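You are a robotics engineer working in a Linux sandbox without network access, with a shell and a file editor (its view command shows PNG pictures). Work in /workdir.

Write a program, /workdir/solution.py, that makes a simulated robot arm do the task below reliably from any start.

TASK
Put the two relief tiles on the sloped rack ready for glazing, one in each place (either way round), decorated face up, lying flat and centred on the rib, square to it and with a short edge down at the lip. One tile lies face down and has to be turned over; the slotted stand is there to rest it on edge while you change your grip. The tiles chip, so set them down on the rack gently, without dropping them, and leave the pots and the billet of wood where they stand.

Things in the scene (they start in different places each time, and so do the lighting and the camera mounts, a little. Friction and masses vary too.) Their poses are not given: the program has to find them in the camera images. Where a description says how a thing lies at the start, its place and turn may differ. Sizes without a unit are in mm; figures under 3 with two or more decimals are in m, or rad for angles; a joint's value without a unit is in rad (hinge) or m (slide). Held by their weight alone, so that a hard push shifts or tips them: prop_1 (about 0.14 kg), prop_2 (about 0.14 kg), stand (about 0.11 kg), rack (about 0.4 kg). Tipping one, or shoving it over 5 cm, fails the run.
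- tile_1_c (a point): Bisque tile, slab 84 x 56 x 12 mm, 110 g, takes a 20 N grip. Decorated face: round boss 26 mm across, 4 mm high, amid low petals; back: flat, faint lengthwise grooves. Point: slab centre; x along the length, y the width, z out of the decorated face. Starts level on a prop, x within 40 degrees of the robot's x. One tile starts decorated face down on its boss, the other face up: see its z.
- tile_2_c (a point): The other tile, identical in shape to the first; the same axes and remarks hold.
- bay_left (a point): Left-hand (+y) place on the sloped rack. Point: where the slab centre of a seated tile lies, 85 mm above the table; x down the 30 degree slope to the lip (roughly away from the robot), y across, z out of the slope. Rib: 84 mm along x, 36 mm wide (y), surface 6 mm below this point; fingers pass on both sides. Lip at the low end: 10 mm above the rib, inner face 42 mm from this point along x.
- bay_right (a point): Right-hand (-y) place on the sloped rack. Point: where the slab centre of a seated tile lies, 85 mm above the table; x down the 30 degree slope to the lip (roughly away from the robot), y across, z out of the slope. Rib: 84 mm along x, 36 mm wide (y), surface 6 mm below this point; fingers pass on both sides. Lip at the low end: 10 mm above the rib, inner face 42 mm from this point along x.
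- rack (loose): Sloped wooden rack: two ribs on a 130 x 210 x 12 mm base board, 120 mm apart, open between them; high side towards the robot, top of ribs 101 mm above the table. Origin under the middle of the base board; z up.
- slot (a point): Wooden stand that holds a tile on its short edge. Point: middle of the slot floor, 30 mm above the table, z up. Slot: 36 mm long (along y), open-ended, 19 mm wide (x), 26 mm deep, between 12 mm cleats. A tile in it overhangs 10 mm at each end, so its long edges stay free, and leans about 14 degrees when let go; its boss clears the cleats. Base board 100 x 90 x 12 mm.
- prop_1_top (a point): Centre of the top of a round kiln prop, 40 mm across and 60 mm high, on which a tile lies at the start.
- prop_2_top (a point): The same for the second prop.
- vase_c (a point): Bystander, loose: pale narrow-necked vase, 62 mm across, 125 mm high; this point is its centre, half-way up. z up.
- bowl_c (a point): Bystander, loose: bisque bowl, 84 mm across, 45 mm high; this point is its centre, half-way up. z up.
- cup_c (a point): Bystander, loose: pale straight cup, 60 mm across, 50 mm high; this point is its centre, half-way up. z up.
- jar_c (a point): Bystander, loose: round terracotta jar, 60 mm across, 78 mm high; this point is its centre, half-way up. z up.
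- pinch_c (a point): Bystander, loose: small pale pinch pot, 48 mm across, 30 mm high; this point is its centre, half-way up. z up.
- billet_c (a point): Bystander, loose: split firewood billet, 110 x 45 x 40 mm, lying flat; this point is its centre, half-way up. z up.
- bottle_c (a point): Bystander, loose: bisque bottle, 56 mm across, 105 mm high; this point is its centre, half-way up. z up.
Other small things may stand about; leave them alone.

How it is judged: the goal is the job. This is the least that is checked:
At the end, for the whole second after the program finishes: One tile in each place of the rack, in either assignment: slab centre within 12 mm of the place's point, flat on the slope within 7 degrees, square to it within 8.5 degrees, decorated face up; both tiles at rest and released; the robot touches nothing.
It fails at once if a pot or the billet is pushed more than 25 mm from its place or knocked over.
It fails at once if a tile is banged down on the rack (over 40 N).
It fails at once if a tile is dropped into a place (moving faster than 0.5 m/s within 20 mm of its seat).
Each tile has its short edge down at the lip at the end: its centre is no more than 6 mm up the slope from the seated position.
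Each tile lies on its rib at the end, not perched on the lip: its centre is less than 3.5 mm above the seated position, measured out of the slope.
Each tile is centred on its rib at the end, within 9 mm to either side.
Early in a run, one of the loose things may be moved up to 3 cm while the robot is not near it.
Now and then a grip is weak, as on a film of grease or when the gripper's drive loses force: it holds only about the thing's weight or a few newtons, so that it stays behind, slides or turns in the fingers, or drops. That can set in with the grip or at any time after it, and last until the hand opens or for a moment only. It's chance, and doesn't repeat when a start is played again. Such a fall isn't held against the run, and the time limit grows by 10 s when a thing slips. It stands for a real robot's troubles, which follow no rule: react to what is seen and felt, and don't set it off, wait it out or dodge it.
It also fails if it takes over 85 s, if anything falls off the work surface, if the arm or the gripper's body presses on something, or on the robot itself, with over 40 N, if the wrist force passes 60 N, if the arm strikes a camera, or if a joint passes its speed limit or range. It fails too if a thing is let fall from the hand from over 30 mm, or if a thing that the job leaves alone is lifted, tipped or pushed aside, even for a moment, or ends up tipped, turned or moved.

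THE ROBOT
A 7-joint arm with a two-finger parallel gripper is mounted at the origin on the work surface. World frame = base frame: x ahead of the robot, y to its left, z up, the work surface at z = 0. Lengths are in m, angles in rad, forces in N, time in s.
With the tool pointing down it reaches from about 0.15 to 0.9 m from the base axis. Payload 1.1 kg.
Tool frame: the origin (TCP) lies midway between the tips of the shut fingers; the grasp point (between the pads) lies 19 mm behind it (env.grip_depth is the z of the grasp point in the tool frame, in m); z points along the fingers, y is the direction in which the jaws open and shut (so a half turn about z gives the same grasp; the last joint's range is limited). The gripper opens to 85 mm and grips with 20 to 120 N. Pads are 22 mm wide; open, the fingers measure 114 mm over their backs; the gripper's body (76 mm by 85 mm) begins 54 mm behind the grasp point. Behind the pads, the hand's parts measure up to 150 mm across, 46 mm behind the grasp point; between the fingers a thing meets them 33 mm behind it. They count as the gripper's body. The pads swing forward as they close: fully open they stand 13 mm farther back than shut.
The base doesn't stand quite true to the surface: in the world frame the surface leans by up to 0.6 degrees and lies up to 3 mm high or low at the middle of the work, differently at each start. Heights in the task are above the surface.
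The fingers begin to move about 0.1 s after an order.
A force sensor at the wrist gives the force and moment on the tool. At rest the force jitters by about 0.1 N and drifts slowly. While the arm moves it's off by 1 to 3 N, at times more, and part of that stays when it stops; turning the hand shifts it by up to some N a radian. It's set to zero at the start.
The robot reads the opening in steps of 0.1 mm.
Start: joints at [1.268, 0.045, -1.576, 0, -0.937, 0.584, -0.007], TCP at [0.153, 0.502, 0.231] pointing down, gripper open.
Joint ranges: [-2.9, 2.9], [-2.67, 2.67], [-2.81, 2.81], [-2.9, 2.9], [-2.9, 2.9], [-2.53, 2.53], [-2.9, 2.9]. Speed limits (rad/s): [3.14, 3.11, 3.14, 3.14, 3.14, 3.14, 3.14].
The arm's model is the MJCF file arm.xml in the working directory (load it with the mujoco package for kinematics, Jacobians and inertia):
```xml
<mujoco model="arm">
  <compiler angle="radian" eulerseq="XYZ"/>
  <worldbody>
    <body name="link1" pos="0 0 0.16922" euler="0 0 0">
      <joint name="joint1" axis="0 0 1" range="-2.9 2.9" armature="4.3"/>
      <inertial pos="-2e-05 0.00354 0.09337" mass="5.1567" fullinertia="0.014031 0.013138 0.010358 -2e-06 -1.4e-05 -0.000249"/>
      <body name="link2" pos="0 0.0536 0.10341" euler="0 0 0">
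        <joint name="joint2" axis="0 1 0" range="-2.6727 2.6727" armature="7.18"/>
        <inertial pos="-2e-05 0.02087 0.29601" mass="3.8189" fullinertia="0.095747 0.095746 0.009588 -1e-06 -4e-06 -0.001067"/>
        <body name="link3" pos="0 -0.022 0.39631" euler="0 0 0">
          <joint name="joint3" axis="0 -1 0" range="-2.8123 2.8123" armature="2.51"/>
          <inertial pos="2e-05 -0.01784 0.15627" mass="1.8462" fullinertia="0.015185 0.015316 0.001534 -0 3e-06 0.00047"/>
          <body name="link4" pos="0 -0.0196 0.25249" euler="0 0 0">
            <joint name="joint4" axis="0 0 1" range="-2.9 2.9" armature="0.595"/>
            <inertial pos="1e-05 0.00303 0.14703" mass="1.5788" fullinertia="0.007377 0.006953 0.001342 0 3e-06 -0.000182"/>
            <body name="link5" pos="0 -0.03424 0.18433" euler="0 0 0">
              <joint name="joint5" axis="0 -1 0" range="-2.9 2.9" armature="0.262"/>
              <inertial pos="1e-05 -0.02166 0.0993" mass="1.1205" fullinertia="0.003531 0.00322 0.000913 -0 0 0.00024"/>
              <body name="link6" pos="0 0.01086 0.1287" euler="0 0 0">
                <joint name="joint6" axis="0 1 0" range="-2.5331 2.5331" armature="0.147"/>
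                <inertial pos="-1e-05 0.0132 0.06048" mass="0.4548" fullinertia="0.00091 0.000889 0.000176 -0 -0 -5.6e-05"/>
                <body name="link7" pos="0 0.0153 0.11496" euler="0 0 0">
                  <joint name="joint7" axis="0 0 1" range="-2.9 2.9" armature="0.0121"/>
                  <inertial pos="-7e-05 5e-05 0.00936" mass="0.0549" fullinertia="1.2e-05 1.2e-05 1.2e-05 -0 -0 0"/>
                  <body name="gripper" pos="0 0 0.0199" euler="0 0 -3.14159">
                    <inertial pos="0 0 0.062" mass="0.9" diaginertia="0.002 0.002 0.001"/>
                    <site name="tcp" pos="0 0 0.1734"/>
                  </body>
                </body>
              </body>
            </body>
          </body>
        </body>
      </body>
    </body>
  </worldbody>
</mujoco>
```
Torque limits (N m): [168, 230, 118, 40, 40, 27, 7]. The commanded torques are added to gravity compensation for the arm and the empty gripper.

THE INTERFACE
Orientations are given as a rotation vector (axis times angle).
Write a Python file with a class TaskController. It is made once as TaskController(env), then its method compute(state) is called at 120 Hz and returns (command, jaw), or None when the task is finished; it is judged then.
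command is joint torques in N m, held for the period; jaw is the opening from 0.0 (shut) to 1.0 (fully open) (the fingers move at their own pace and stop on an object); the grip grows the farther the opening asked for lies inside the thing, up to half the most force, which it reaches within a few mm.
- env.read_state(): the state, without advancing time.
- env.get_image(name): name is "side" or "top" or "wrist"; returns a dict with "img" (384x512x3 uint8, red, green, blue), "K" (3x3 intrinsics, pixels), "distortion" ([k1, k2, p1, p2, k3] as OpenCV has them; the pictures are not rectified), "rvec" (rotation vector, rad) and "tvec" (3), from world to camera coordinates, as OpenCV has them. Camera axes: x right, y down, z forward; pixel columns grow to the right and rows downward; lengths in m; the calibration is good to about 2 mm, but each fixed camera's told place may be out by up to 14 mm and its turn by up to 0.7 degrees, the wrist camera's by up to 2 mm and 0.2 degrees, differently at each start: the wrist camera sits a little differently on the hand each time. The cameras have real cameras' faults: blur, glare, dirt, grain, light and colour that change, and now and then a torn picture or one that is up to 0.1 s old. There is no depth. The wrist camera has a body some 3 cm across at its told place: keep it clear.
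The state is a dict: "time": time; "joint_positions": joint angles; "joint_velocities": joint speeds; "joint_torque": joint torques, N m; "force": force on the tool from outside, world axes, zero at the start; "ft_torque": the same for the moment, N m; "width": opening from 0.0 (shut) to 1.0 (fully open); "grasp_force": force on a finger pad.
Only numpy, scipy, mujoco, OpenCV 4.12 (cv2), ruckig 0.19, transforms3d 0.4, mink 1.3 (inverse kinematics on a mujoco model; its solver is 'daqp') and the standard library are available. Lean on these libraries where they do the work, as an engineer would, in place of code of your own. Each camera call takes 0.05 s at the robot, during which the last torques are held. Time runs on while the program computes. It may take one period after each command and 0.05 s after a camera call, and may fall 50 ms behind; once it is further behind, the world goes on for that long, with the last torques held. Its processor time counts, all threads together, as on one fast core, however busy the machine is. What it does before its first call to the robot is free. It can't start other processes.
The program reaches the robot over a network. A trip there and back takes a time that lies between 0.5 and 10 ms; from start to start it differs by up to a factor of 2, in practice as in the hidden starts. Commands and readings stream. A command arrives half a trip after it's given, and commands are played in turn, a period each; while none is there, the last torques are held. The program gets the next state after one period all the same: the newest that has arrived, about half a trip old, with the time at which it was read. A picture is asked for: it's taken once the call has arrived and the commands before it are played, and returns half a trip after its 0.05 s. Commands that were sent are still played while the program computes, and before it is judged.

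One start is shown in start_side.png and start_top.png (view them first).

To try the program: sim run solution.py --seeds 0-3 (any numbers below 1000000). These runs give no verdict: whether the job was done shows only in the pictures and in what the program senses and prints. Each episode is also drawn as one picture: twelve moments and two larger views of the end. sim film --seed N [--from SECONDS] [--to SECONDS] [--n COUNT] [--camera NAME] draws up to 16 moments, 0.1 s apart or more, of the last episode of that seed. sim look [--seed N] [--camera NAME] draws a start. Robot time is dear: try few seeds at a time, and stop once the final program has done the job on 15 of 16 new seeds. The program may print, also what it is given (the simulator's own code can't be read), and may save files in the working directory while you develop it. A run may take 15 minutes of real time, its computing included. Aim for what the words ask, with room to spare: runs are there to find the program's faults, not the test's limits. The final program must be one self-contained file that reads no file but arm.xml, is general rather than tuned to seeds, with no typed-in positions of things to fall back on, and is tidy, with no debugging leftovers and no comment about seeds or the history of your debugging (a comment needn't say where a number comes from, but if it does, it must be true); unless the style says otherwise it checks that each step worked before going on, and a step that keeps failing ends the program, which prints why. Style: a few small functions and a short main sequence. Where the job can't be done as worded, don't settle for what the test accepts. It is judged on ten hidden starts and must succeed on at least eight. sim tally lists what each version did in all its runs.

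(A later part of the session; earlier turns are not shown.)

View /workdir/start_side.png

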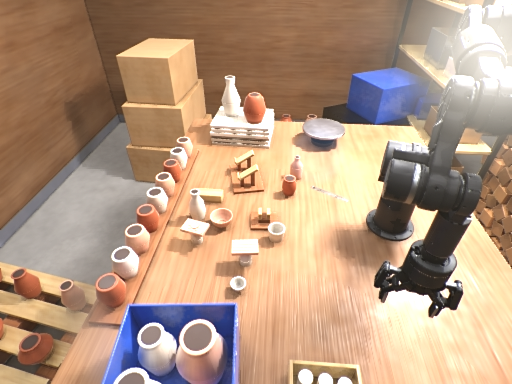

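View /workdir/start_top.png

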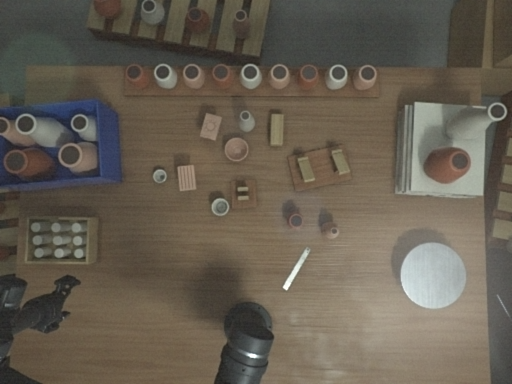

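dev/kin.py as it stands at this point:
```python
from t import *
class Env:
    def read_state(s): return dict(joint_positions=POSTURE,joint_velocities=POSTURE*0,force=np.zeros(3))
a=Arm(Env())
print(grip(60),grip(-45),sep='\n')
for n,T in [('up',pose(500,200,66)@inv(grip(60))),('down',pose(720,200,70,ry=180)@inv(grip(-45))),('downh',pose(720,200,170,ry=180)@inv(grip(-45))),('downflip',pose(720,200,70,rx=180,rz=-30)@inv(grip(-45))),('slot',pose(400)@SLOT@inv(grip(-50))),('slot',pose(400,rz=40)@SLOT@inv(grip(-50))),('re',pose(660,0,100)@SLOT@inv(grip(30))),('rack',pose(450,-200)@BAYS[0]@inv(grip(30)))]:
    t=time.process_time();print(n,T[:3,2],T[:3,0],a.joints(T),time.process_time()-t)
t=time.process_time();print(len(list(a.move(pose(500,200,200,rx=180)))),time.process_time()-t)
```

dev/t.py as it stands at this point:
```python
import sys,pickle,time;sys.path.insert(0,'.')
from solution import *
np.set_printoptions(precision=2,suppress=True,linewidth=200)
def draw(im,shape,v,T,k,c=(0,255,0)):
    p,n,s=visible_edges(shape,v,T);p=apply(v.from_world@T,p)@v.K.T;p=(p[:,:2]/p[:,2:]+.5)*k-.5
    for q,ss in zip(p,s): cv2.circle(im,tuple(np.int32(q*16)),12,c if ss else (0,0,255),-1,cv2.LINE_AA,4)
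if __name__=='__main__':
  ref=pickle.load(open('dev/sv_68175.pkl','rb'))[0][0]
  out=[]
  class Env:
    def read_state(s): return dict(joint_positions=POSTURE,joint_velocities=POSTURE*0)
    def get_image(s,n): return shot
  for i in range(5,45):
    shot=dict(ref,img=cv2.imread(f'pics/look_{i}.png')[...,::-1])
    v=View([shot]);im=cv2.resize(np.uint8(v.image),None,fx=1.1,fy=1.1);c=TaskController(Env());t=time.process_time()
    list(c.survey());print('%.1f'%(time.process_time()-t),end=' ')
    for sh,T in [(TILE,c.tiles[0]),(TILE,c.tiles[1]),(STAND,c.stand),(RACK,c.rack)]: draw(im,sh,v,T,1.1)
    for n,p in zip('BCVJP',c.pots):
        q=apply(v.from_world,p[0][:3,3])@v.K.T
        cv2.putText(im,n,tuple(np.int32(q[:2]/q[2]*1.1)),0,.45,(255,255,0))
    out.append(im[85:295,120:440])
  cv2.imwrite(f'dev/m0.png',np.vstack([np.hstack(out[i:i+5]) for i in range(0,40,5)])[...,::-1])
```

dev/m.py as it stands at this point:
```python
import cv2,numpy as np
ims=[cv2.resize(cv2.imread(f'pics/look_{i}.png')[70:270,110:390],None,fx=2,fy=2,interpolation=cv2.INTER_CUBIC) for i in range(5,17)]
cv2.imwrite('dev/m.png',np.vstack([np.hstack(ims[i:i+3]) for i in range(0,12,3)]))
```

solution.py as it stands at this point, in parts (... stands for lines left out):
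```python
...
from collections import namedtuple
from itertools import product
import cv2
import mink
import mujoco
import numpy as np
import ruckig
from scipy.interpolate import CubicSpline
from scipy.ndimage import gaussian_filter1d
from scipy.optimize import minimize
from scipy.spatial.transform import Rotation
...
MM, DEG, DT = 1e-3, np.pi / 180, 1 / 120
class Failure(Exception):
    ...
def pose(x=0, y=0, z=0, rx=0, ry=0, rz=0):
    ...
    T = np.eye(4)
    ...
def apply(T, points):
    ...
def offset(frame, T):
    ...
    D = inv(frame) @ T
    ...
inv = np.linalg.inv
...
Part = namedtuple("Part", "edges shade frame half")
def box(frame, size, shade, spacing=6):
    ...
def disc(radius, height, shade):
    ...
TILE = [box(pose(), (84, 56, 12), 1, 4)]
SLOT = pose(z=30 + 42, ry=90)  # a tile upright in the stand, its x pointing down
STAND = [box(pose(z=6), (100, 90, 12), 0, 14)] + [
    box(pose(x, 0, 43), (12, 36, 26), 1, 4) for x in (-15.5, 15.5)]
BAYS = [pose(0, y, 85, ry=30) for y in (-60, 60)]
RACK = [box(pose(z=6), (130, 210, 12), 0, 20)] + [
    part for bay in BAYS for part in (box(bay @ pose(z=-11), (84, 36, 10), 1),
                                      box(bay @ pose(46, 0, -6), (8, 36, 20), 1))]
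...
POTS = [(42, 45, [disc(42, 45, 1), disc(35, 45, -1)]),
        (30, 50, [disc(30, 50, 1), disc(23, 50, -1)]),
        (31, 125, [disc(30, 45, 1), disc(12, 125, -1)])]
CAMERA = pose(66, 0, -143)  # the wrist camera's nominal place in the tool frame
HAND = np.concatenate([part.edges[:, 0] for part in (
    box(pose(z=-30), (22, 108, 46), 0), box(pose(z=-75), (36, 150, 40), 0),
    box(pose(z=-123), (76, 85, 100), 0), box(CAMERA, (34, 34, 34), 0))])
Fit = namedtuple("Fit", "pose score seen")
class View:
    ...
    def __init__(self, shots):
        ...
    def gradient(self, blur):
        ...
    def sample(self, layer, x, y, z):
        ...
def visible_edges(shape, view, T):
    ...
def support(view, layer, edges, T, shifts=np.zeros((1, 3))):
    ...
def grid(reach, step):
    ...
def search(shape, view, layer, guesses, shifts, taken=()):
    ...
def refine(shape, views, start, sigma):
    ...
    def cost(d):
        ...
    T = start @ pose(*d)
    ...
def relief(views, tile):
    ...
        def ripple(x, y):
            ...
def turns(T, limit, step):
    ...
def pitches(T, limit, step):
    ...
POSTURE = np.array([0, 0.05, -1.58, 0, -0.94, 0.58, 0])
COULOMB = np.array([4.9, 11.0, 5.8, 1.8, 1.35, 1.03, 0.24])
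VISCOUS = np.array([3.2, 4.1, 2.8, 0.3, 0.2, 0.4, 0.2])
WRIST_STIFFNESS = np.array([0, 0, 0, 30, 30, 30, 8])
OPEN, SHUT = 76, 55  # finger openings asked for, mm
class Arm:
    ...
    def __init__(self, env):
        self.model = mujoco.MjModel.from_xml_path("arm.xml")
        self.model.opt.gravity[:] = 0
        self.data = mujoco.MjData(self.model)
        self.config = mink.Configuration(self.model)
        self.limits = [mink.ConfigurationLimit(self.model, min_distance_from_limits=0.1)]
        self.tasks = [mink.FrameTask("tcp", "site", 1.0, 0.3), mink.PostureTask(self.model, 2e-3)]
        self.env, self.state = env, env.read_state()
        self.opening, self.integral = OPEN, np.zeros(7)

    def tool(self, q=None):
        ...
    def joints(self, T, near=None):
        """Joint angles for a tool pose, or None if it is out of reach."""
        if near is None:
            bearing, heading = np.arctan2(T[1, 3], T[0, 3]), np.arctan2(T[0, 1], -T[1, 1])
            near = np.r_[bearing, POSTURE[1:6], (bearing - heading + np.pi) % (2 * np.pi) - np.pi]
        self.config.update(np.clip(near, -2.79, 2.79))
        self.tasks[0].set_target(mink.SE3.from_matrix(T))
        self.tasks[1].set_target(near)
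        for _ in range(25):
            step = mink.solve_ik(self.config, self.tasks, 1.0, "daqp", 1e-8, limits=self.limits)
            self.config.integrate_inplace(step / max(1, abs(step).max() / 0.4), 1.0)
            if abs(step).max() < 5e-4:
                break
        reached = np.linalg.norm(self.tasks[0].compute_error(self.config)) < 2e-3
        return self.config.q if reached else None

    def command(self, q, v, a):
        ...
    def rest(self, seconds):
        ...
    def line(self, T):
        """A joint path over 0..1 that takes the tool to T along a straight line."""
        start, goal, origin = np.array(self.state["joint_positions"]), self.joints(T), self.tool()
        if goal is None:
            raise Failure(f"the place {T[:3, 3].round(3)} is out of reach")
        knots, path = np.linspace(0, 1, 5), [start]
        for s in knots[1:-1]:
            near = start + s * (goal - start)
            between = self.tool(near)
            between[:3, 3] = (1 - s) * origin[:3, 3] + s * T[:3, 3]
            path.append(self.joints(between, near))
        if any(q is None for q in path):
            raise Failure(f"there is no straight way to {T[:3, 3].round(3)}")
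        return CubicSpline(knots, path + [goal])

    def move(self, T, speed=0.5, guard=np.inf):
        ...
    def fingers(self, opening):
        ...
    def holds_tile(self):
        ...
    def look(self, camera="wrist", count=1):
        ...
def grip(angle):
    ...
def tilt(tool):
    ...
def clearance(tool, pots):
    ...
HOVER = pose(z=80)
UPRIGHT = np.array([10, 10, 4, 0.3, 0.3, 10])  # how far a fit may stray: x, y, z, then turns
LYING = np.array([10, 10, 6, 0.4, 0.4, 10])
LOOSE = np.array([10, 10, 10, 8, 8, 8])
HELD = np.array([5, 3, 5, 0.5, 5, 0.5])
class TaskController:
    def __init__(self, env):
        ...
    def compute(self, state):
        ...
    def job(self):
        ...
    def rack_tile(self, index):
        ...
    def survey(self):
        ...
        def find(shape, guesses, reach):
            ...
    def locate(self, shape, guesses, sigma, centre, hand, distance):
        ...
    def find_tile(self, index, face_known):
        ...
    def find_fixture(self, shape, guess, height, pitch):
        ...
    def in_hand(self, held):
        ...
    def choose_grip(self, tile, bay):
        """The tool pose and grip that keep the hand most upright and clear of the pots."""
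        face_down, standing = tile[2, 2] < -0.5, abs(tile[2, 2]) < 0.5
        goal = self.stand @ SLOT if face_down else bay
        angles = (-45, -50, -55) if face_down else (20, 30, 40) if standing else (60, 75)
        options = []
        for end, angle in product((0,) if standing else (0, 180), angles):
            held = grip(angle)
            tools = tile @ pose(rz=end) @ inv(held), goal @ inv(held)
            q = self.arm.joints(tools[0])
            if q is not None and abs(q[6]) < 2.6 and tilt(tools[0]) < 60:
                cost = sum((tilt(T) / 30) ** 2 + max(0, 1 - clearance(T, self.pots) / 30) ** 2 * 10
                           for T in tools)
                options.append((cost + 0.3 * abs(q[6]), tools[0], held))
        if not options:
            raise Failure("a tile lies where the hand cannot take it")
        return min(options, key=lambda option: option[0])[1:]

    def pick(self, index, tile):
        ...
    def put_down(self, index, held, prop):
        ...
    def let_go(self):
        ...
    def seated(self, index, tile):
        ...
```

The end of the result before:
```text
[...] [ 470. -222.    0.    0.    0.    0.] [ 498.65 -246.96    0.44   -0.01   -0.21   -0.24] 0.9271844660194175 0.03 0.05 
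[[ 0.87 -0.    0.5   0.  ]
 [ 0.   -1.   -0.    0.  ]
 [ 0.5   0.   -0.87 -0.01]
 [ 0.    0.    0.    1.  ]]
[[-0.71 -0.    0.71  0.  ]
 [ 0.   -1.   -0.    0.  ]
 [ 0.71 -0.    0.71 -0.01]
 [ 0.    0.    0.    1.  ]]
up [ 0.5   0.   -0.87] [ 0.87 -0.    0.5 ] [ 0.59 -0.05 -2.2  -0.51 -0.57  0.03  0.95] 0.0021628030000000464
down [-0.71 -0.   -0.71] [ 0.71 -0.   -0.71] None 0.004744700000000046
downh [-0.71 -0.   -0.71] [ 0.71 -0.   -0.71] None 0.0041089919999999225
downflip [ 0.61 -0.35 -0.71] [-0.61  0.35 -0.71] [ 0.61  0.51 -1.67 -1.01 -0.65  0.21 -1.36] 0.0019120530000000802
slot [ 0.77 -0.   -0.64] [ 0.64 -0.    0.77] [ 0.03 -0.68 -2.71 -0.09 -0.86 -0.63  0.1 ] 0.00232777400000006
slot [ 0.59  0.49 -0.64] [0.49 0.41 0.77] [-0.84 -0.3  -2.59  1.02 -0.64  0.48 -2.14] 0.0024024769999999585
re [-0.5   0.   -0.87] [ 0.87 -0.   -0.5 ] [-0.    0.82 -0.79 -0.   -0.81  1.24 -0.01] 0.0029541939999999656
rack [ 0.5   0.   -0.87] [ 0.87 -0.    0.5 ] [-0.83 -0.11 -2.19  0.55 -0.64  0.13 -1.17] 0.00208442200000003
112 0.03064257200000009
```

```bash
cd /workdir; python - <<'E'
s=open('solution.py').read()
s=s.replace('''        start, goal, origin = np.array(self.state["joint_positions"]), self.joints(T), self.tool()
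''','''        start, origin = np.array(self.state["joint_positions"]), self.tool()
        change = abs(offset(origin, T))
        goal = self.joints(T, start if change[:3].max() < 120 and change[3:].max() < 10 else None)
''')
s=s.replace('''        if near is None:
            bearing, heading = np.arctan2(T[1, 3], T[0, 3]), np.arctan2(T[0, 1], -T[1, 1])
            near = np.r_[bearing, POSTURE[1:6], (bearing - heading + np.pi) % (2 * np.pi) - np.pi]
        self.config.update(np.clip(near, -2.79, 2.79))
''','''        if near is None:
            bearing, heading = np.arctan2(T[1, 3], T[0, 3]), np.arctan2(T[0, 1], -T[1, 1])
            twist = (bearing - heading + np.pi) % (2 * np.pi) - np.pi
            near = np.r_[bearing, POSTURE[1:6], 0.7 * twist]
        self.config.update(near)
''')
s=s.replace('''            q = self.arm.joints(tools[0])
            if q is not None and abs(q[6]) < 2.6 and''','''            q = self.arm.joints(pose(z=30) @ HOVER @ tools[0])
            if q is not None and abs(q[6]) < 2.6 and q[2] < -0.45 and''')
open('solution.py','w').write(s)
E
cat > dev/kin.py <<'E'
from t import *
import solution,os
class Env:
    def read_state(s): return dict(joint_positions=np.array([1.268, 0.045, -1.576, 0, -0.937, 0.584, -0.007]),joint_velocities=POSTURE*0,force=np.zeros(3),width=56/85,grasp_force=20,time=0)
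    def get_image(s,n): return shot
if not os.path.exists('dev/lay.pkl'):
    ref=pickle.load(open('dev/sv_68175.pkl','rb'))[0][0];lay=[]
    for i in range(5,45):
        shot=dict(ref,img=cv2.imread(f'pics/look_{i}.png')[...,::-1]);c=TaskController(Env());list(c.survey());lay.append((c.rack,c.tiles,c.stand,c.pots))
    pickle.dump(lay,open('dev/lay.pkl','wb'))
lay=pickle.load(open('dev/lay.pkl','rb'))
Q=[]
def cmd(s,q,v,a): s.state['joint_positions']=q;Q.append(np.r_[q,v,a]);return 0
Arm.command=cmd
def look(s,*a,**k):
    yield from s.rest(.3)
Arm.look=look
solution.search=lambda sh,v,l,g,*a:g[len(g)//2]
solution.refine=lambda sh,v,T,sg:Fit(T,1,1)
for k,l in enumerate(lay):
  for sg in (1,-1):
    c=TaskController(Env());c.rack,c.tiles,c.stand,c.pots=l;c.tiles=list(c.tiles);c.survey=lambda:iter(());Q.clear();c.top=None
    solution.relief=lambda v,T:(sg if np.allclose(T[:2,3],l[1][0][:2,3]) else -sg if np.allclose(T[:2,3],l[1][1][:2,3]) else 1);solution.print=lambda *a:0
    try: n=len(list(c.job()))
    except Failure as e: print(k,sg,e);continue
    q=np.array(Q);Ts=[c.arm.tool(x[:7]) for x in q[::8]]
    cl=[min(clearance(T,[p]) for T in Ts) for p in c.pots]
    sd=9;zl=9
    for x in q[::8]:
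        c.arm.tool(x[:7]);P=c.arm.config.data.xpos
        A=np.r_[np.linspace([0,0,0],[0,0,.27],8),np.linspace(P[2],P[3],10)];sd=min(sd,np.linalg.norm(A[:,None]-P[5:8],axis=2).min());zl=min(zl,P[3:8,2].min())
    print(k+1,sg,'t %.0f'%(n*DT),'q',abs(q[:,:7]).max(0),'v %.1f a %.0f'%(abs(q[:,7:14]).max(),abs(q[:,14:]).max()),'elb %.2f'%q[:,2].max(),np.round(cl),'self %.2f z %.2f'%(sd,zl))
E
OPENBLAS_NUM_THREADS=1 python dev/kin.py
```

```text
1 1 t 50 q [1.27 0.91 2.45 1.37 1.01 1.28 1.81] v 1.8 a 7 elb -0.89 [ 11.  81. 104.] self 0.27 z 0.20
1 -1 t 50 q [1.27 0.65 2.42 1.37 1.01 1.05 1.7 ] v 1.8 a 5 elb -1.07 [ 11.  65. 105.] self 0.32 z 0.20
2 1 t 50 q [1.27 0.76 2.46 1.38 1.03 1.12 1.49] v 1.8 a 8 elb -0.95 [46. 47. 29.] self 0.30 z 0.20
2 -1 t 51 q [1.27 1.14 2.46 1.38 0.95 1.62 1.49] v 1.8 a 8 elb -0.52 [46. 47. 29.] self 0.30 z 0.20
3 1 t 49 q [1.27 0.78 2.4  1.23 1.01 1.22 1.69] v 1.8 a 6 elb -0.82 [16. 25. 20.] self 0.29 z 0.20
3 -1 t 51 q [1.27 0.77 2.25 1.53 0.98 1.22 2.07] v 1.7 a 6 elb -0.82 [17. 24. 20.] self 0.33 z 0.18
4 1 t 49 q [1.27 0.65 2.62 1.21 1.09 0.81 2.01] v 1.8 a 5 elb -1.48 [ 21.  22. 107.] self 0.24 z 0.20
4 -1 t 49 q [1.27 0.94 2.62 1.05 1.09 1.31 1.88] v 1.8 a 5 elb -0.84 [19. 22. 83.] self 0.25 z 0.20
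5 1 t 48 q [1.27 0.81 2.42 1.25 0.97 1.13 1.64] v 1.8 a 6 elb -1.06 [38. 33. 63.] self 0.27 z 0.20
5 -1 t 49 q [1.27 0.92 2.42 1.25 0.97 1.31 1.64] v 1.7 a 6 elb -0.87 [ 42.  31. 103.] self 0.27 z 0.20
6 1 t 49 q [1.27 0.69 2.48 1.19 1.04 1.04 1.71] v 1.8 a 6 elb -1.23 [25. 58. 29.] self 0.25 z 0.20
6 -1 t 50 q [1.27 1.01 2.48 1.19 1.03 1.36 1.71] v 1.8 a 6 elb -0.74 [25. 54. 29.] self 0.25 z 0.20
7 1 t 50 q [1.27 1.01 2.7  1.08 1.05 1.38 1.39] v 1.8 a 7 elb -0.74 [45. 20. 31.] self 0.22 z 0.20
7 -1 t 49 q [1.27 0.82 2.7  1.08 1.05 1.09 1.4 ] v 1.8 a 7 elb -1.05 [69. 20. 31.] self 0.22 z 0.20
8 1 t 50 q [1.27 1.07 2.59 0.92 1.02 1.51 1.68] v 1.8 a 6 elb -0.64 [17. 17. 63.] self 0.21 z 0.20
8 -1 t 49 q [1.27 0.56 2.59 0.96 1.02 0.95 1.26] v 1.8 a 6 elb -1.23 [18. 17. 66.] self 0.21 z 0.20
9 1 t 51 q [1.27 1.15 2.43 1.32 0.98 1.6  1.75] v 1.8 a 6 elb -0.52 [74. 68. 78.] self 0.31 z 0.20
9 -1 t 50 q [1.27 0.86 2.43 1.32 0.98 1.23 1.75] v 1.8 a 6 elb -0.97 [66. 95. 82.] self 0.31 z 0.20
9 1 the place [ 0.61 -0.14  0.07] is out of reach
9 -1 the place [ 0.61 -0.14  0.07] is out of reach
11 1 t 49 q [1.27 0.66 2.64 1.08 1.08 0.99 1.6 ] v 1.8 a 6 elb -1.09 [ 79.  20. 163.] self 0.18 z 0.20
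11 -1 t 49 q [1.27 0.89 2.64 1.08 1.06 1.24 1.6 ] v 1.8 a 6 elb -0.92 [ 79.  22. 126.] self 0.18 z 0.20
12 1 t 51 q [1.27 0.71 2.68 1.08 1.05 0.89 2.43] v 1.8 a 5 elb -1.03 [ 54.  75. 104.] self 0.18 z 0.20
12 -1 t 49 q [1.27 0.82 2.68 0.55 1.05 1.07 1.22] v 1.8 a 5 elb -1.05 [75. 75. 59.] self 0.18 z 0.20
13 1 t 49 q [1.27 0.85 2.7  1.01 1.06 1.19 1.41] v 1.8 a 6 elb -0.88 [37. 29. 40.] self 0.16 z 0.20
13 -1 t 49 q [1.27 0.73 2.7  1.01 1.08 1.01 1.41] v 1.8 a 6 elb -0.93 [ 47.  29. 116.] self 0.16 z 0.20
14 1 t 50 q [1.27 0.64 2.56 1.39 1.1  0.8  2.14] v 1.6 a 5 elb -1.21 [57. 14. 43.] self 0.22 z 0.20
14 -1 t 48 q [1.27 0.68 2.56 0.97 1.1  1.05 1.97] v 1.6 a 5 elb -1.25 [60. 14. 38.] self 0.22 z 0.20
15 1 t 49 q [1.27 0.83 2.71 0.9  1.08 1.14 1.18] v 1.7 a 7 elb -1.09 [ 64.  35. 141.] self 0.20 z 0.20
15 -1 t 49 q [1.27 0.83 2.71 0.9  1.08 1.   1.21] v 1.7 a 7 elb -1.34 [ 64.  35. 163.] self 0.20 z 0.20
16 1 t 49 q [1.27 1.05 2.47 1.24 1.01 1.5  1.85] v 1.8 a 7 elb -0.66 [58. 29. 32.] self 0.26 z 0.20
16 -1 t 49 q [1.27 0.72 2.3  1.24 1.03 1.08 1.85] v 1.8 a 5 elb -1.06 [58. 30. 32.] self 0.32 z 0.20
17 1 t 48 q [1.27 0.61 2.55 1.13 1.06 0.86 1.87] v 1.8 a 5 elb -1.17 [128.  52.  51.] self 0.27 z 0.20
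17 -1 t 49 q [1.27 0.63 2.55 1.13 1.08 1.01 1.87] v 1.8 a 5 elb -1.24 [123.  34.  73.] self 0.27 z 0.20
18 1 t 51 q [1.27 0.77 2.53 1.32 0.99 0.99 1.55] v 1.8 a 6 elb -0.92 [29. 23. 29.] self 0.28 z 0.20
18 -1 t 52 q [1.27 1.11 2.6  1.94 0.99 1.55 2.17] v 1.8 a 5 elb -0.54 [29. 22. 29.] self 0.25 z 0.18
19 1 t 52 q [1.27 0.54 2.56 1.33 1.02 0.93 2.5 ] v 1.8 a 6 elb -1.27 [40. 29. 63.] self 0.21 z 0.20
19 -1 t 49 q [1.27 0.96 2.56 1.16 1.02 1.24 1.53] v 1.8 a 6 elb -0.83 [48. 29. 58.] self 0.21 z 0.20
20 1 t 50 q [1.27 0.69 2.33 1.44 0.97 1.15 1.64] v 1.6 a 6 elb -0.93 [39. 59. 18.] self 0.34 z 0.20
20 -1 t 51 q [1.27 0.93 2.33 1.44 0.96 1.27 1.68] v 1.8 a 6 elb -0.86 [54. 57. 18.] self 0.34 z 0.20
20 1 a tile lies where the hand cannot take it
21 -1 t 50 q [1.27 0.84 2.63 1.1  1.05 1.12 1.54] v 1.8 a 6 elb -1.01 [64. 94. 74.] self 0.19 z 0.20
22 1 t 50 q [1.27 0.58 2.51 1.2  1.01 0.96 1.78] v 1.8 a 6 elb -1.22 [42. 17. 41.] self 0.23 z 0.20
22 -1 t 49 q [1.27 0.58 2.51 1.2  1.01 0.96 1.62] v 1.8 a 6 elb -1.21 [58. 18. 37.] self 0.23 z 0.20
23 1 t 50 q [1.27 1.05 2.71 1.08 1.23 1.4  1.51] v 1.7 a 6 elb -0.68 [60. 46. 29.] self 0.20 z 0.20
23 -1 t 49 q [1.27 0.88 2.71 1.08 1.23 1.07 1.51] v 1.6 a 6 elb -1.07 [ 63.  46. 112.] self 0.20 z 0.20
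24 1 t 51 q [1.27 1.06 2.6  0.45 1.01 1.48 1.3 ] v 1.8 a 8 elb -0.61 [20. 63. 52.] self 0.22 z 0.18
24 -1 t 48 q [1.27 0.59 2.54 0.56 1.03 0.96 1.18] v 1.8 a 7 elb -1.24 [17. 70. 58.] self 0.26 z 0.20
24 1 the place [ 0.46 -0.03  0.07] is out of reach
25 -1 t 48 q [1.27 0.75 2.71 0.71 1.06 1.04 1.26] v 1.8 a 8 elb -1.26 [14. 32. 68.] self 0.20 z 0.20
26 1 t 48 q [1.27 0.63 2.39 1.27 1.   1.07 1.5 ] v 1.8 a 7 elb -1.05 [81. 25. 36.] self 0.28 z 0.20
26 -1 t 50 q [1.27 1.1  2.39 1.27 0.95 1.57 1.52] v 1.8 a 7 elb -0.58 [81. 23. 36.] self 0.28 z 0.20
27 1 t 50 q [1.27 0.99 2.71 1.   1.07 1.39 1.33] v 1.7 a 6 elb -0.77 [ 53.  45. 103.] self 0.21 z 0.20
27 -1 t 50 q [1.27 1.12 2.71 1.   1.07 1.6  1.33] v 1.7 a 6 elb -0.56 [ 59.  45. 118.] self 0.21 z 0.20
28 1 t 49 q [1.27 0.73 2.45 1.4  1.02 1.07 1.52] v 1.8 a 7 elb -1.06 [28. 48. 75.] self 0.31 z 0.20
28 -1 t 50 q [1.27 1.04 2.45 1.4  1.02 1.48 1.52] v 1.8 a 7 elb -0.68 [ 28.  43. 105.] self 0.31 z 0.20
29 1 t 50 q [1.27 0.66 2.7  1.16 1.05 0.89 1.54] v 1.8 a 7 elb -1.14 [27. 27. 91.] self 0.22 z 0.20
29 -1 t 49 q [1.27 0.66 2.7  1.03 1.09 0.98 1.32] v 1.8 a 7 elb -1.18 [26. 27. 71.] self 0.22 z 0.20
30 1 t 50 q [1.27 0.8  2.68 0.77 1.06 1.01 0.88] v 1.8 a 8 elb -0.88 [66. 54. 93.] self 0.22 z 0.20
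30 -1 t 50 q [1.27 1.16 2.68 0.77 1.04 1.67 0.93] v 1.8 a 8 elb -0.49 [ 66.  49. 102.] self 0.22 z 0.20
31 1 t 48 q [1.27 0.7  2.7  1.06 1.09 0.96 1.71] v 1.6 a 5 elb -1.31 [54. 26. 72.] self 0.22 z 0.20
31 -1 t 49 q [1.27 0.97 2.7  1.06 1.09 1.35 1.71] v 1.8 a 5 elb -0.79 [56. 27. 29.] self 0.22 z 0.20
32 1 t 51 q [1.27 0.98 2.45 1.4  0.99 1.34 1.53] v 1.8 a 7 elb -0.79 [45. 51. 29.] self 0.31 z 0.20
32 -1 t 50 q [1.27 0.74 2.45 1.4  1.02 1.1  1.53] v 1.8 a 7 elb -1.06 [45. 51. 29.] self 0.31 z 0.20
33 1 t 48 q [1.27 0.71 2.52 0.7  0.99 0.99 1.37] v 1.8 a 5 elb -1.19 [39. 33. 81.] self 0.24 z 0.20
33 -1 t 49 q [1.27 0.79 2.52 0.7  1.01 1.15 1.46] v 1.8 a 5 elb -1.08 [ 57.  29. 139.] self 0.24 z 0.20
34 1 t 49 q [1.27 0.87 2.29 1.33 1.01 1.24 1.76] v 1.8 a 6 elb -0.95 [30. 29. 26.] self 0.33 z 0.20
34 -1 t 49 q [1.27 0.75 2.29 1.33 1.08 1.12 1.76] v 1.7 a 6 elb -0.95 [40. 30. 26.] self 0.33 z 0.20
35 1 t 49 q [1.27 0.84 2.71 0.78 1.06 1.17 1.28] v 1.8 a 7 elb -1.01 [39. 64. 29.] self 0.20 z 0.20
35 -1 t 49 q [1.27 0.8  2.71 0.78 1.06 1.16 1.43] v 1.8 a 7 elb -1.06 [ 65.  64. 121.] self 0.20 z 0.20
36 1 t 48 q [1.27 0.68 2.26 1.18 1.   1.01 1.9 ] v 1.8 a 5 elb -1.05 [33. 14. 49.] self 0.35 z 0.20
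36 -1 t 51 q [1.27 0.65 2.58 1.18 1.   1.01 1.9 ] v 1.8 a 5 elb -1.09 [33. 16. 51.] self 0.26 z 0.20
37 1 t 49 q [1.27 0.8  2.71 0.98 1.06 1.   1.42] v 1.8 a 7 elb -0.88 [39. 21. 83.] self 0.21 z 0.20
37 -1 t 49 q [1.27 0.71 2.71 0.98 1.06 0.93 1.31] v 1.8 a 7 elb -1.00 [ 50.  20. 140.] self 0.21 z 0.20
38 1 t 48 q [1.27 0.86 2.45 1.07 1.05 1.21 1.99] v 1.8 a 5 elb -0.96 [ 70.  36. 123.] self 0.31 z 0.20
38 -1 t 49 q [1.27 1.16 2.45 1.07 1.05 1.64 1.99] v 1.8 a 5 elb -0.49 [ 70.  36. 134.] self 0.31 z 0.20
39 1 t 49 q [1.27 1.15 2.52 1.2  1.   1.65 1.51] v 1.7 a 6 elb -0.51 [60. 15. 72.] self 0.23 z 0.20
39 -1 t 49 q [1.27 0.6  2.52 1.2  1.   0.97 1.51] v 1.8 a 6 elb -1.16 [59. 16. 72.] self 0.23 z 0.20
40 1 t 49 q [1.27 0.97 2.7  0.41 1.07 1.37 1.39] v 1.8 a 5 elb -0.80 [ 87.  33. 163.] self 0.18 z 0.20
40 -1 t 49 q [1.27 0.8  2.7  0.49 1.07 0.86 1.  ] v 1.8 a 5 elb -1.09 [ 87.  33. 161.] self 0.18 z 0.20
```

```bash
cd /workdir; sed -i 's/mink.PostureTask(self.model, 2e-3)\]/mink.PostureTask(self.model, POSTURE_COST)]/; s/^COULOMB = /POSTURE_COST = 1e-3 * np.array([1, 0.5, 2, 1, 1, 0.7, 1])\nCOULOMB = /' solution.py
sed -i 's/print(k,sg,e);continue/print(k+1,sg,e,c.arm.state["joint_positions"],[offset(pose(),T) for T in c.tiles+[c.stand]]);continue/' dev/kin.py;  OPENBLAS_NUM_THREADS=1 python dev/kin.py
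```

```text
1 1 t 51 q [1.27 0.85 2.4  1.38 1.16 1.58 1.81] v 1.8 a 5 elb -1.08 [ 11.  81. 105.] self 0.30 z 0.20
1 -1 t 50 q [1.27 0.64 2.4  1.38 1.16 1.3  1.77] v 1.8 a 5 elb -1.21 [ 11.  65. 105.] self 0.32 z 0.20
2 1 t 51 q [1.27 0.72 2.45 1.4  1.21 1.35 1.52] v 1.7 a 7 elb -1.09 [46. 47. 29.] self 0.31 z 0.20
2 -1 t 52 q [1.27 1.08 2.45 1.4  1.21 1.95 1.52] v 1.7 a 7 elb -0.74 [46. 47. 29.] self 0.31 z 0.20
3 1 t 50 q [1.27 0.73 2.3  1.22 1.2  1.52 1.74] v 1.7 a 5 elb -1.01 [16. 25. 20.] self 0.31 z 0.20
3 -1 t 51 q [1.27 0.69 2.2  1.52 1.19 1.52 2.07] v 1.8 a 5 elb -1.01 [17. 24. 20.] self 0.33 z 0.18
4 1 t 49 q [1.27 0.53 2.55 1.24 1.36 0.88 2.  ] v 1.8 a 5 elb -1.50 [ 21.  22. 107.] self 0.26 z 0.20
4 -1 t 49 q [1.27 0.88 2.55 1.05 1.36 1.62 2.  ] v 1.8 a 5 elb -1.03 [19. 22. 83.] self 0.27 z 0.20
5 1 t 49 q [1.27 0.76 2.39 1.26 1.17 1.39 1.72] v 1.8 a 5 elb -1.18 [38. 33. 63.] self 0.28 z 0.20
5 -1 t 50 q [1.27 0.85 2.39 1.26 1.17 1.62 1.72] v 1.8 a 5 elb -1.06 [ 42.  31. 103.] self 0.28 z 0.20
6 1 t 50 q [1.27 0.65 2.44 1.2  1.27 1.23 1.8 ] v 1.8 a 5 elb -1.33 [25. 59. 29.] self 0.26 z 0.20
6 -1 t 51 q [1.27 0.94 2.44 1.2  1.27 1.67 1.8 ] v 1.8 a 5 elb -0.93 [25. 54. 29.] self 0.26 z 0.20
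7 1 t 51 q [1.27 0.95 2.66 1.14 1.31 1.7  1.53] v 1.7 a 5 elb -0.93 [45. 20. 31.] self 0.23 z 0.20
7 -1 t 50 q [1.27 0.77 2.66 1.14 1.31 1.34 1.53] v 1.6 a 5 elb -1.18 [69. 20. 31.] self 0.23 z 0.20
8 1 t 51 q [1.27 1.   2.56 1.01 1.28 1.84 1.72] v 1.8 a 6 elb -0.85 [17. 17. 63.] self 0.22 z 0.20
8 -1 t 50 q [1.27 0.54 2.56 1.01 1.28 1.13 1.22] v 1.8 a 6 elb -1.31 [18. 17. 66.] self 0.22 z 0.20
9 1 t 51 q [1.27 1.08 2.4  1.33 1.18 1.97 1.83] v 1.8 a 5 elb -0.75 [74. 68. 78.] self 0.32 z 0.20
9 -1 t 51 q [1.27 0.79 2.4  1.33 1.18 1.52 1.83] v 1.8 a 5 elb -1.14 [66. 96. 82.] self 0.32 z 0.20
10 1 the place [ 0.61 -0.14  0.07] is out of reach [-0.08 -0.02 -2.19 -0.62 -0.68 -0.44  0.75] [array([ 547.05, -377.62,   86.  ,    1.31,   29.98,   -4.89]), array([598.  , 174.  ,  68.  , 176.07,  37.42,   0.  ]), array([ 598., -132.,    0.,    0.,    0.,  -16.])]
10 -1 the place [ 0.61 -0.14  0.07] is out of reach [-0.08 -0.02 -2.19 -0.62 -0.68 -0.44  0.75] [array([470.  , 218.  ,  68.  , 179.56,  12.56,   0.  ]), array([598., 174.,  68.,   0.,   0.,  24.]), array([ 598., -132.,    0.,    0.,    0.,  -16.])]
11 1 t 49 q [1.27 0.63 2.59 1.1  1.3  1.14 1.72] v 1.8 a 5 elb -1.20 [ 79.  20. 163.] self 0.20 z 0.20
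11 -1 t 50 q [1.27 0.83 2.59 1.1  1.3  1.54 1.72] v 1.7 a 5 elb -1.09 [ 79.  22. 127.] self 0.20 z 0.20
12 1 t 52 q [1.27 0.67 2.64 1.08 1.3  1.13 2.43] v 1.7 a 5 elb -1.15 [ 54.  75. 104.] self 0.19 z 0.20
12 -1 t 50 q [1.27 0.78 2.64 0.69 1.3  1.32 1.22] v 1.7 a 5 elb -1.18 [75. 75. 60.] self 0.19 z 0.20
13 1 t 50 q [1.27 0.79 2.65 1.06 1.33 1.47 1.55] v 1.7 a 5 elb -1.03 [37. 29. 40.] self 0.18 z 0.20
13 -1 t 49 q [1.27 0.64 2.65 1.06 1.32 1.2  1.55] v 1.8 a 5 elb -1.08 [ 47.  29. 116.] self 0.18 z 0.20
14 1 t 51 q [1.27 0.55 2.48 1.41 1.37 0.98 2.1 ] v 1.6 a 5 elb -1.30 [57. 14. 43.] self 0.25 z 0.20
14 -1 t 48 q [1.27 0.64 2.48 0.96 1.34 1.24 2.07] v 1.8 a 5 elb -1.35 [60. 14. 38.] self 0.25 z 0.20
15 1 t 50 q [1.27 0.73 2.71 0.91 1.34 1.4  1.19] v 1.8 a 5 elb -1.23 [ 64.  35. 141.] self 0.20 z 0.20
15 -1 t 49 q [1.27 0.73 2.71 0.91 1.34 1.16 1.23] v 1.8 a 5 elb -1.41 [ 64.  35. 163.] self 0.20 z 0.20
16 1 t 50 q [1.27 0.98 2.39 1.23 1.23 1.83 1.92] v 1.7 a 5 elb -0.88 [58. 29. 32.] self 0.29 z 0.20
16 -1 t 50 q [1.27 0.68 2.24 1.23 1.23 1.3  1.92] v 1.8 a 5 elb -1.19 [58. 30. 32.] self 0.35 z 0.20
17 1 t 49 q [1.27 0.59 2.49 1.12 1.31 1.   1.97] v 1.8 a 5 elb -1.27 [128.  52.  51.] self 0.29 z 0.20
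17 -1 t 50 q [1.27 0.6  2.49 1.12 1.31 1.17 1.97] v 1.8 a 5 elb -1.32 [123.  34.  73.] self 0.29 z 0.20
18 1 t 52 q [1.27 0.73 2.51 1.34 1.2  1.22 1.62] v 1.8 a 5 elb -1.07 [29. 23. 29.] self 0.29 z 0.20
18 -1 t 53 q [1.27 1.04 2.61 1.93 1.2  1.89 2.18] v 1.8 a 5 elb -0.76 [29. 22. 29.] self 0.25 z 0.18
19 1 the place [0.66 0.19 0.06] is out of reach [ 0.44  0.12 -1.94 -0.59 -0.86 -0.48 -2.37] [array([ 485.5 , -317.92,   86.  ,   -1.31,   29.98,    4.89]), array([654.  , 186.  ,  68.  , 179.56,  12.56,   0.  ]), array([502.,  20.,   0.,   0.,   0.,  16.])]
19 -1 t 50 q [1.27 0.9  2.53 1.19 1.25 1.54 1.63] v 1.7 a 5 elb -1.00 [48. 29. 58.] self 0.23 z 0.20
20 1 t 51 q [1.27 0.62 2.32 1.46 1.13 1.44 1.7 ] v 1.6 a 5 elb -1.10 [39. 59. 18.] self 0.34 z 0.20
20 -1 t 52 q [1.27 0.87 2.32 1.46 1.13 1.58 1.7 ] v 1.8 a 5 elb -1.04 [54. 57. 18.] self 0.34 z 0.20
21 1 a tile lies where the hand cannot take it [ 0.62  0.32 -1.47 -0.11 -0.72  0.5   0.65] [array([ 443.05, -417.62,   86.  ,    1.31,   29.98,   -4.89]), array([650.  , 318.  ,  68.  , 176.07,  37.42,   0.  ]), array([466., -68.,   0.,   0.,   0.,   8.])]
21 -1 t 50 q [1.27 0.79 2.59 1.13 1.29 1.38 1.66] v 1.6 a 5 elb -1.15 [64. 94. 74.] self 0.21 z 0.20
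22 1 t 50 q [1.27 0.55 2.48 1.22 1.28 1.15 1.78] v 1.8 a 5 elb -1.31 [42. 17. 41.] self 0.25 z 0.20
22 -1 t 49 q [1.27 0.55 2.48 1.22 1.28 1.15 1.71] v 1.8 a 5 elb -1.30 [58. 18. 37.] self 0.25 z 0.20
23 1 t 51 q [1.27 0.99 2.71 1.11 1.36 1.72 1.56] v 1.7 a 5 elb -0.87 [60. 46. 29.] self 0.21 z 0.20
23 -1 t 50 q [1.27 0.77 2.71 1.11 1.36 1.31 1.56] v 1.7 a 5 elb -1.20 [ 63.  46. 112.] self 0.21 z 0.20
24 1 the place [0.52 0.08 0.14] is out of reach [ 0.02 -0.33 -2.01  0.03 -1.22 -0.02 -0.13] [array([ 501.5 , -245.92,   86.  ,   -1.31,   29.98,    4.89]), array([650.  , 182.  ,  68.  , 173.03,  49.61,   0.  ]), array([510.,  80.,   0.,   0.,   0.,   8.])]
24 -1 t 49 q [1.27 0.57 2.53 0.56 1.24 1.15 1.21] v 1.7 a 6 elb -1.34 [17. 70. 58.] self 0.27 z 0.20
25 1 the place [ 0.46 -0.03  0.07] is out of reach [ 0.31 -0.63 -2.71 -0.97 -0.7  -0.28  1.23] [array([ 533.5 , -333.92,   86.  ,   -1.31,   29.98,    4.89]), array([646.  ,  94.  ,  68.  , 176.07, -37.42,  -0.  ]), array([446., -24.,   0.,   0.,   0.,  -8.])]
25 -1 t 49 q [1.27 0.71 2.7  0.77 1.32 1.23 1.26] v 1.8 a 6 elb -1.35 [14. 32. 68.] self 0.21 z 0.20
26 1 t 49 q [1.27 0.6  2.37 1.29 1.19 1.33 1.58] v 1.6 a 6 elb -1.19 [81. 25. 36.] self 0.28 z 0.20
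26 -1 t 51 q [1.27 1.03 2.37 1.29 1.19 1.89 1.58] v 1.8 a 6 elb -0.80 [81. 23. 36.] self 0.28 z 0.20
27 1 t 51 q [1.27 0.92 2.71 1.   1.33 1.71 1.33] v 1.8 a 5 elb -0.97 [ 53.  45. 103.] self 0.21 z 0.20
27 -1 t 51 q [1.27 1.05 2.71 1.   1.33 1.92 1.33] v 1.7 a 5 elb -0.78 [ 59.  45. 118.] self 0.21 z 0.20
28 1 t 51 q [1.27 0.68 2.44 1.42 1.19 1.32 1.56] v 1.7 a 7 elb -1.20 [28. 48. 75.] self 0.31 z 0.20
28 -1 t 50 q [1.27 0.97 2.44 1.42 1.19 1.8  1.56] v 1.8 a 7 elb -0.90 [ 28.  43. 105.] self 0.31 z 0.20
29 1 t 51 q [1.27 0.59 2.66 1.15 1.33 1.03 1.51] v 1.8 a 5 elb -1.24 [27. 27. 91.] self 0.23 z 0.20
29 -1 t 50 q [1.27 0.59 2.66 1.1  1.33 1.13 1.41] v 1.8 a 5 elb -1.28 [26. 27. 71.] self 0.23 z 0.20
30 1 t 51 q [1.27 0.75 2.65 0.9  1.27 1.27 1.05] v 1.8 a 7 elb -1.04 [66. 54. 93.] self 0.23 z 0.20
30 -1 the place [0.49 0.04 0.07] is out of reach [ 0.23 -0.57 -2.7  -0.84 -0.25 -0.02  0.98] [array([642.  , 218.  ,  68.  , 178.25,  25.05,   0.  ]), array([422., 182.,  68.,   0.,   0.,   0.]), array([478.,  40.,   0.,   0.,   0.,   0.])]
31 1 t 48 q [1.27 0.6  2.64 1.08 1.37 1.1  1.85] v 1.8 a 5 elb -1.37 [54. 26. 72.] self 0.24 z 0.20
31 -1 t 49 q [1.27 0.91 2.64 1.08 1.37 1.67 1.85] v 1.8 a 5 elb -0.98 [56. 27. 29.] self 0.24 z 0.20
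32 1 t 52 q [1.27 0.91 2.44 1.42 1.22 1.65 1.58] v 1.8 a 6 elb -0.98 [45. 51. 29.] self 0.31 z 0.20
32 -1 t 51 q [1.27 0.69 2.44 1.42 1.21 1.33 1.58] v 1.8 a 6 elb -1.20 [45. 51. 29.] self 0.31 z 0.20
33 1 t 49 q [1.27 0.68 2.5  0.81 1.19 1.2  1.4 ] v 1.7 a 5 elb -1.30 [39. 33. 81.] self 0.25 z 0.20
33 -1 t 50 q [1.27 0.73 2.5  0.81 1.19 1.41 1.46] v 1.8 a 5 elb -1.23 [ 57.  29. 139.] self 0.25 z 0.20
34 1 t 50 q [1.27 0.81 2.26 1.34 1.31 1.53 1.83] v 1.7 a 5 elb -1.11 [30. 29. 26.] self 0.33 z 0.20
34 -1 t 50 q [1.27 0.7  2.26 1.34 1.31 1.4  1.83] v 1.8 a 5 elb -1.11 [40. 30. 26.] self 0.33 z 0.20
35 1 t 50 q [1.27 0.78 2.7  0.84 1.32 1.45 1.33] v 1.8 a 6 elb -1.16 [39. 63. 29.] self 0.21 z 0.20
35 -1 t 50 q [1.27 0.74 2.7  0.84 1.32 1.43 1.44] v 1.8 a 6 elb -1.21 [ 65.  64. 121.] self 0.21 z 0.20
36 1 t 49 q [1.27 0.65 2.19 1.17 1.28 1.25 1.96] v 1.7 a 5 elb -1.17 [33. 14. 49.] self 0.35 z 0.20
36 -1 t 51 q [1.27 0.62 2.52 1.17 1.28 1.25 1.96] v 1.8 a 5 elb -1.22 [33. 16. 51.] self 0.28 z 0.20
37 1 t 50 q [1.27 0.75 2.69 1.05 1.31 1.28 1.42] v 1.8 a 5 elb -1.03 [39. 21. 83.] self 0.22 z 0.20
37 -1 t 50 q [1.27 0.67 2.69 1.05 1.31 1.17 1.37] v 1.8 a 5 elb -1.14 [ 50.  20. 140.] self 0.22 z 0.20
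38 1 t 49 q [1.27 0.81 2.38 1.06 1.29 1.49 2.07] v 1.8 a 5 elb -1.13 [ 70.  36. 123.] self 0.33 z 0.20
38 -1 t 50 q [1.27 1.02 2.43 1.17 1.29 1.84 2.23] v 1.8 a 5 elb -0.78 [ 70.  33. 134.] self 0.31 z 0.18
39 1 t 51 q [1.27 1.01 2.58 1.61 1.22 1.84 1.98] v 1.7 a 5 elb -0.80 [60. 15. 72.] self 0.20 z 0.18
39 -1 t 50 q [1.27 0.57 2.49 1.22 1.22 1.17 1.6 ] v 1.8 a 5 elb -1.26 [59. 16. 72.] self 0.24 z 0.20
40 1 t 50 q [1.27 0.9  2.67 0.52 1.33 1.69 1.4 ] v 1.8 a 5 elb -1.00 [ 87.  33. 164.] self 0.19 z 0.20
40 -1 t 49 q [1.27 0.76 2.67 0.52 1.33 1.07 1.  ] v 1.7 a 5 elb -1.20 [ 87.  33. 162.] self 0.19 z 0.20
```

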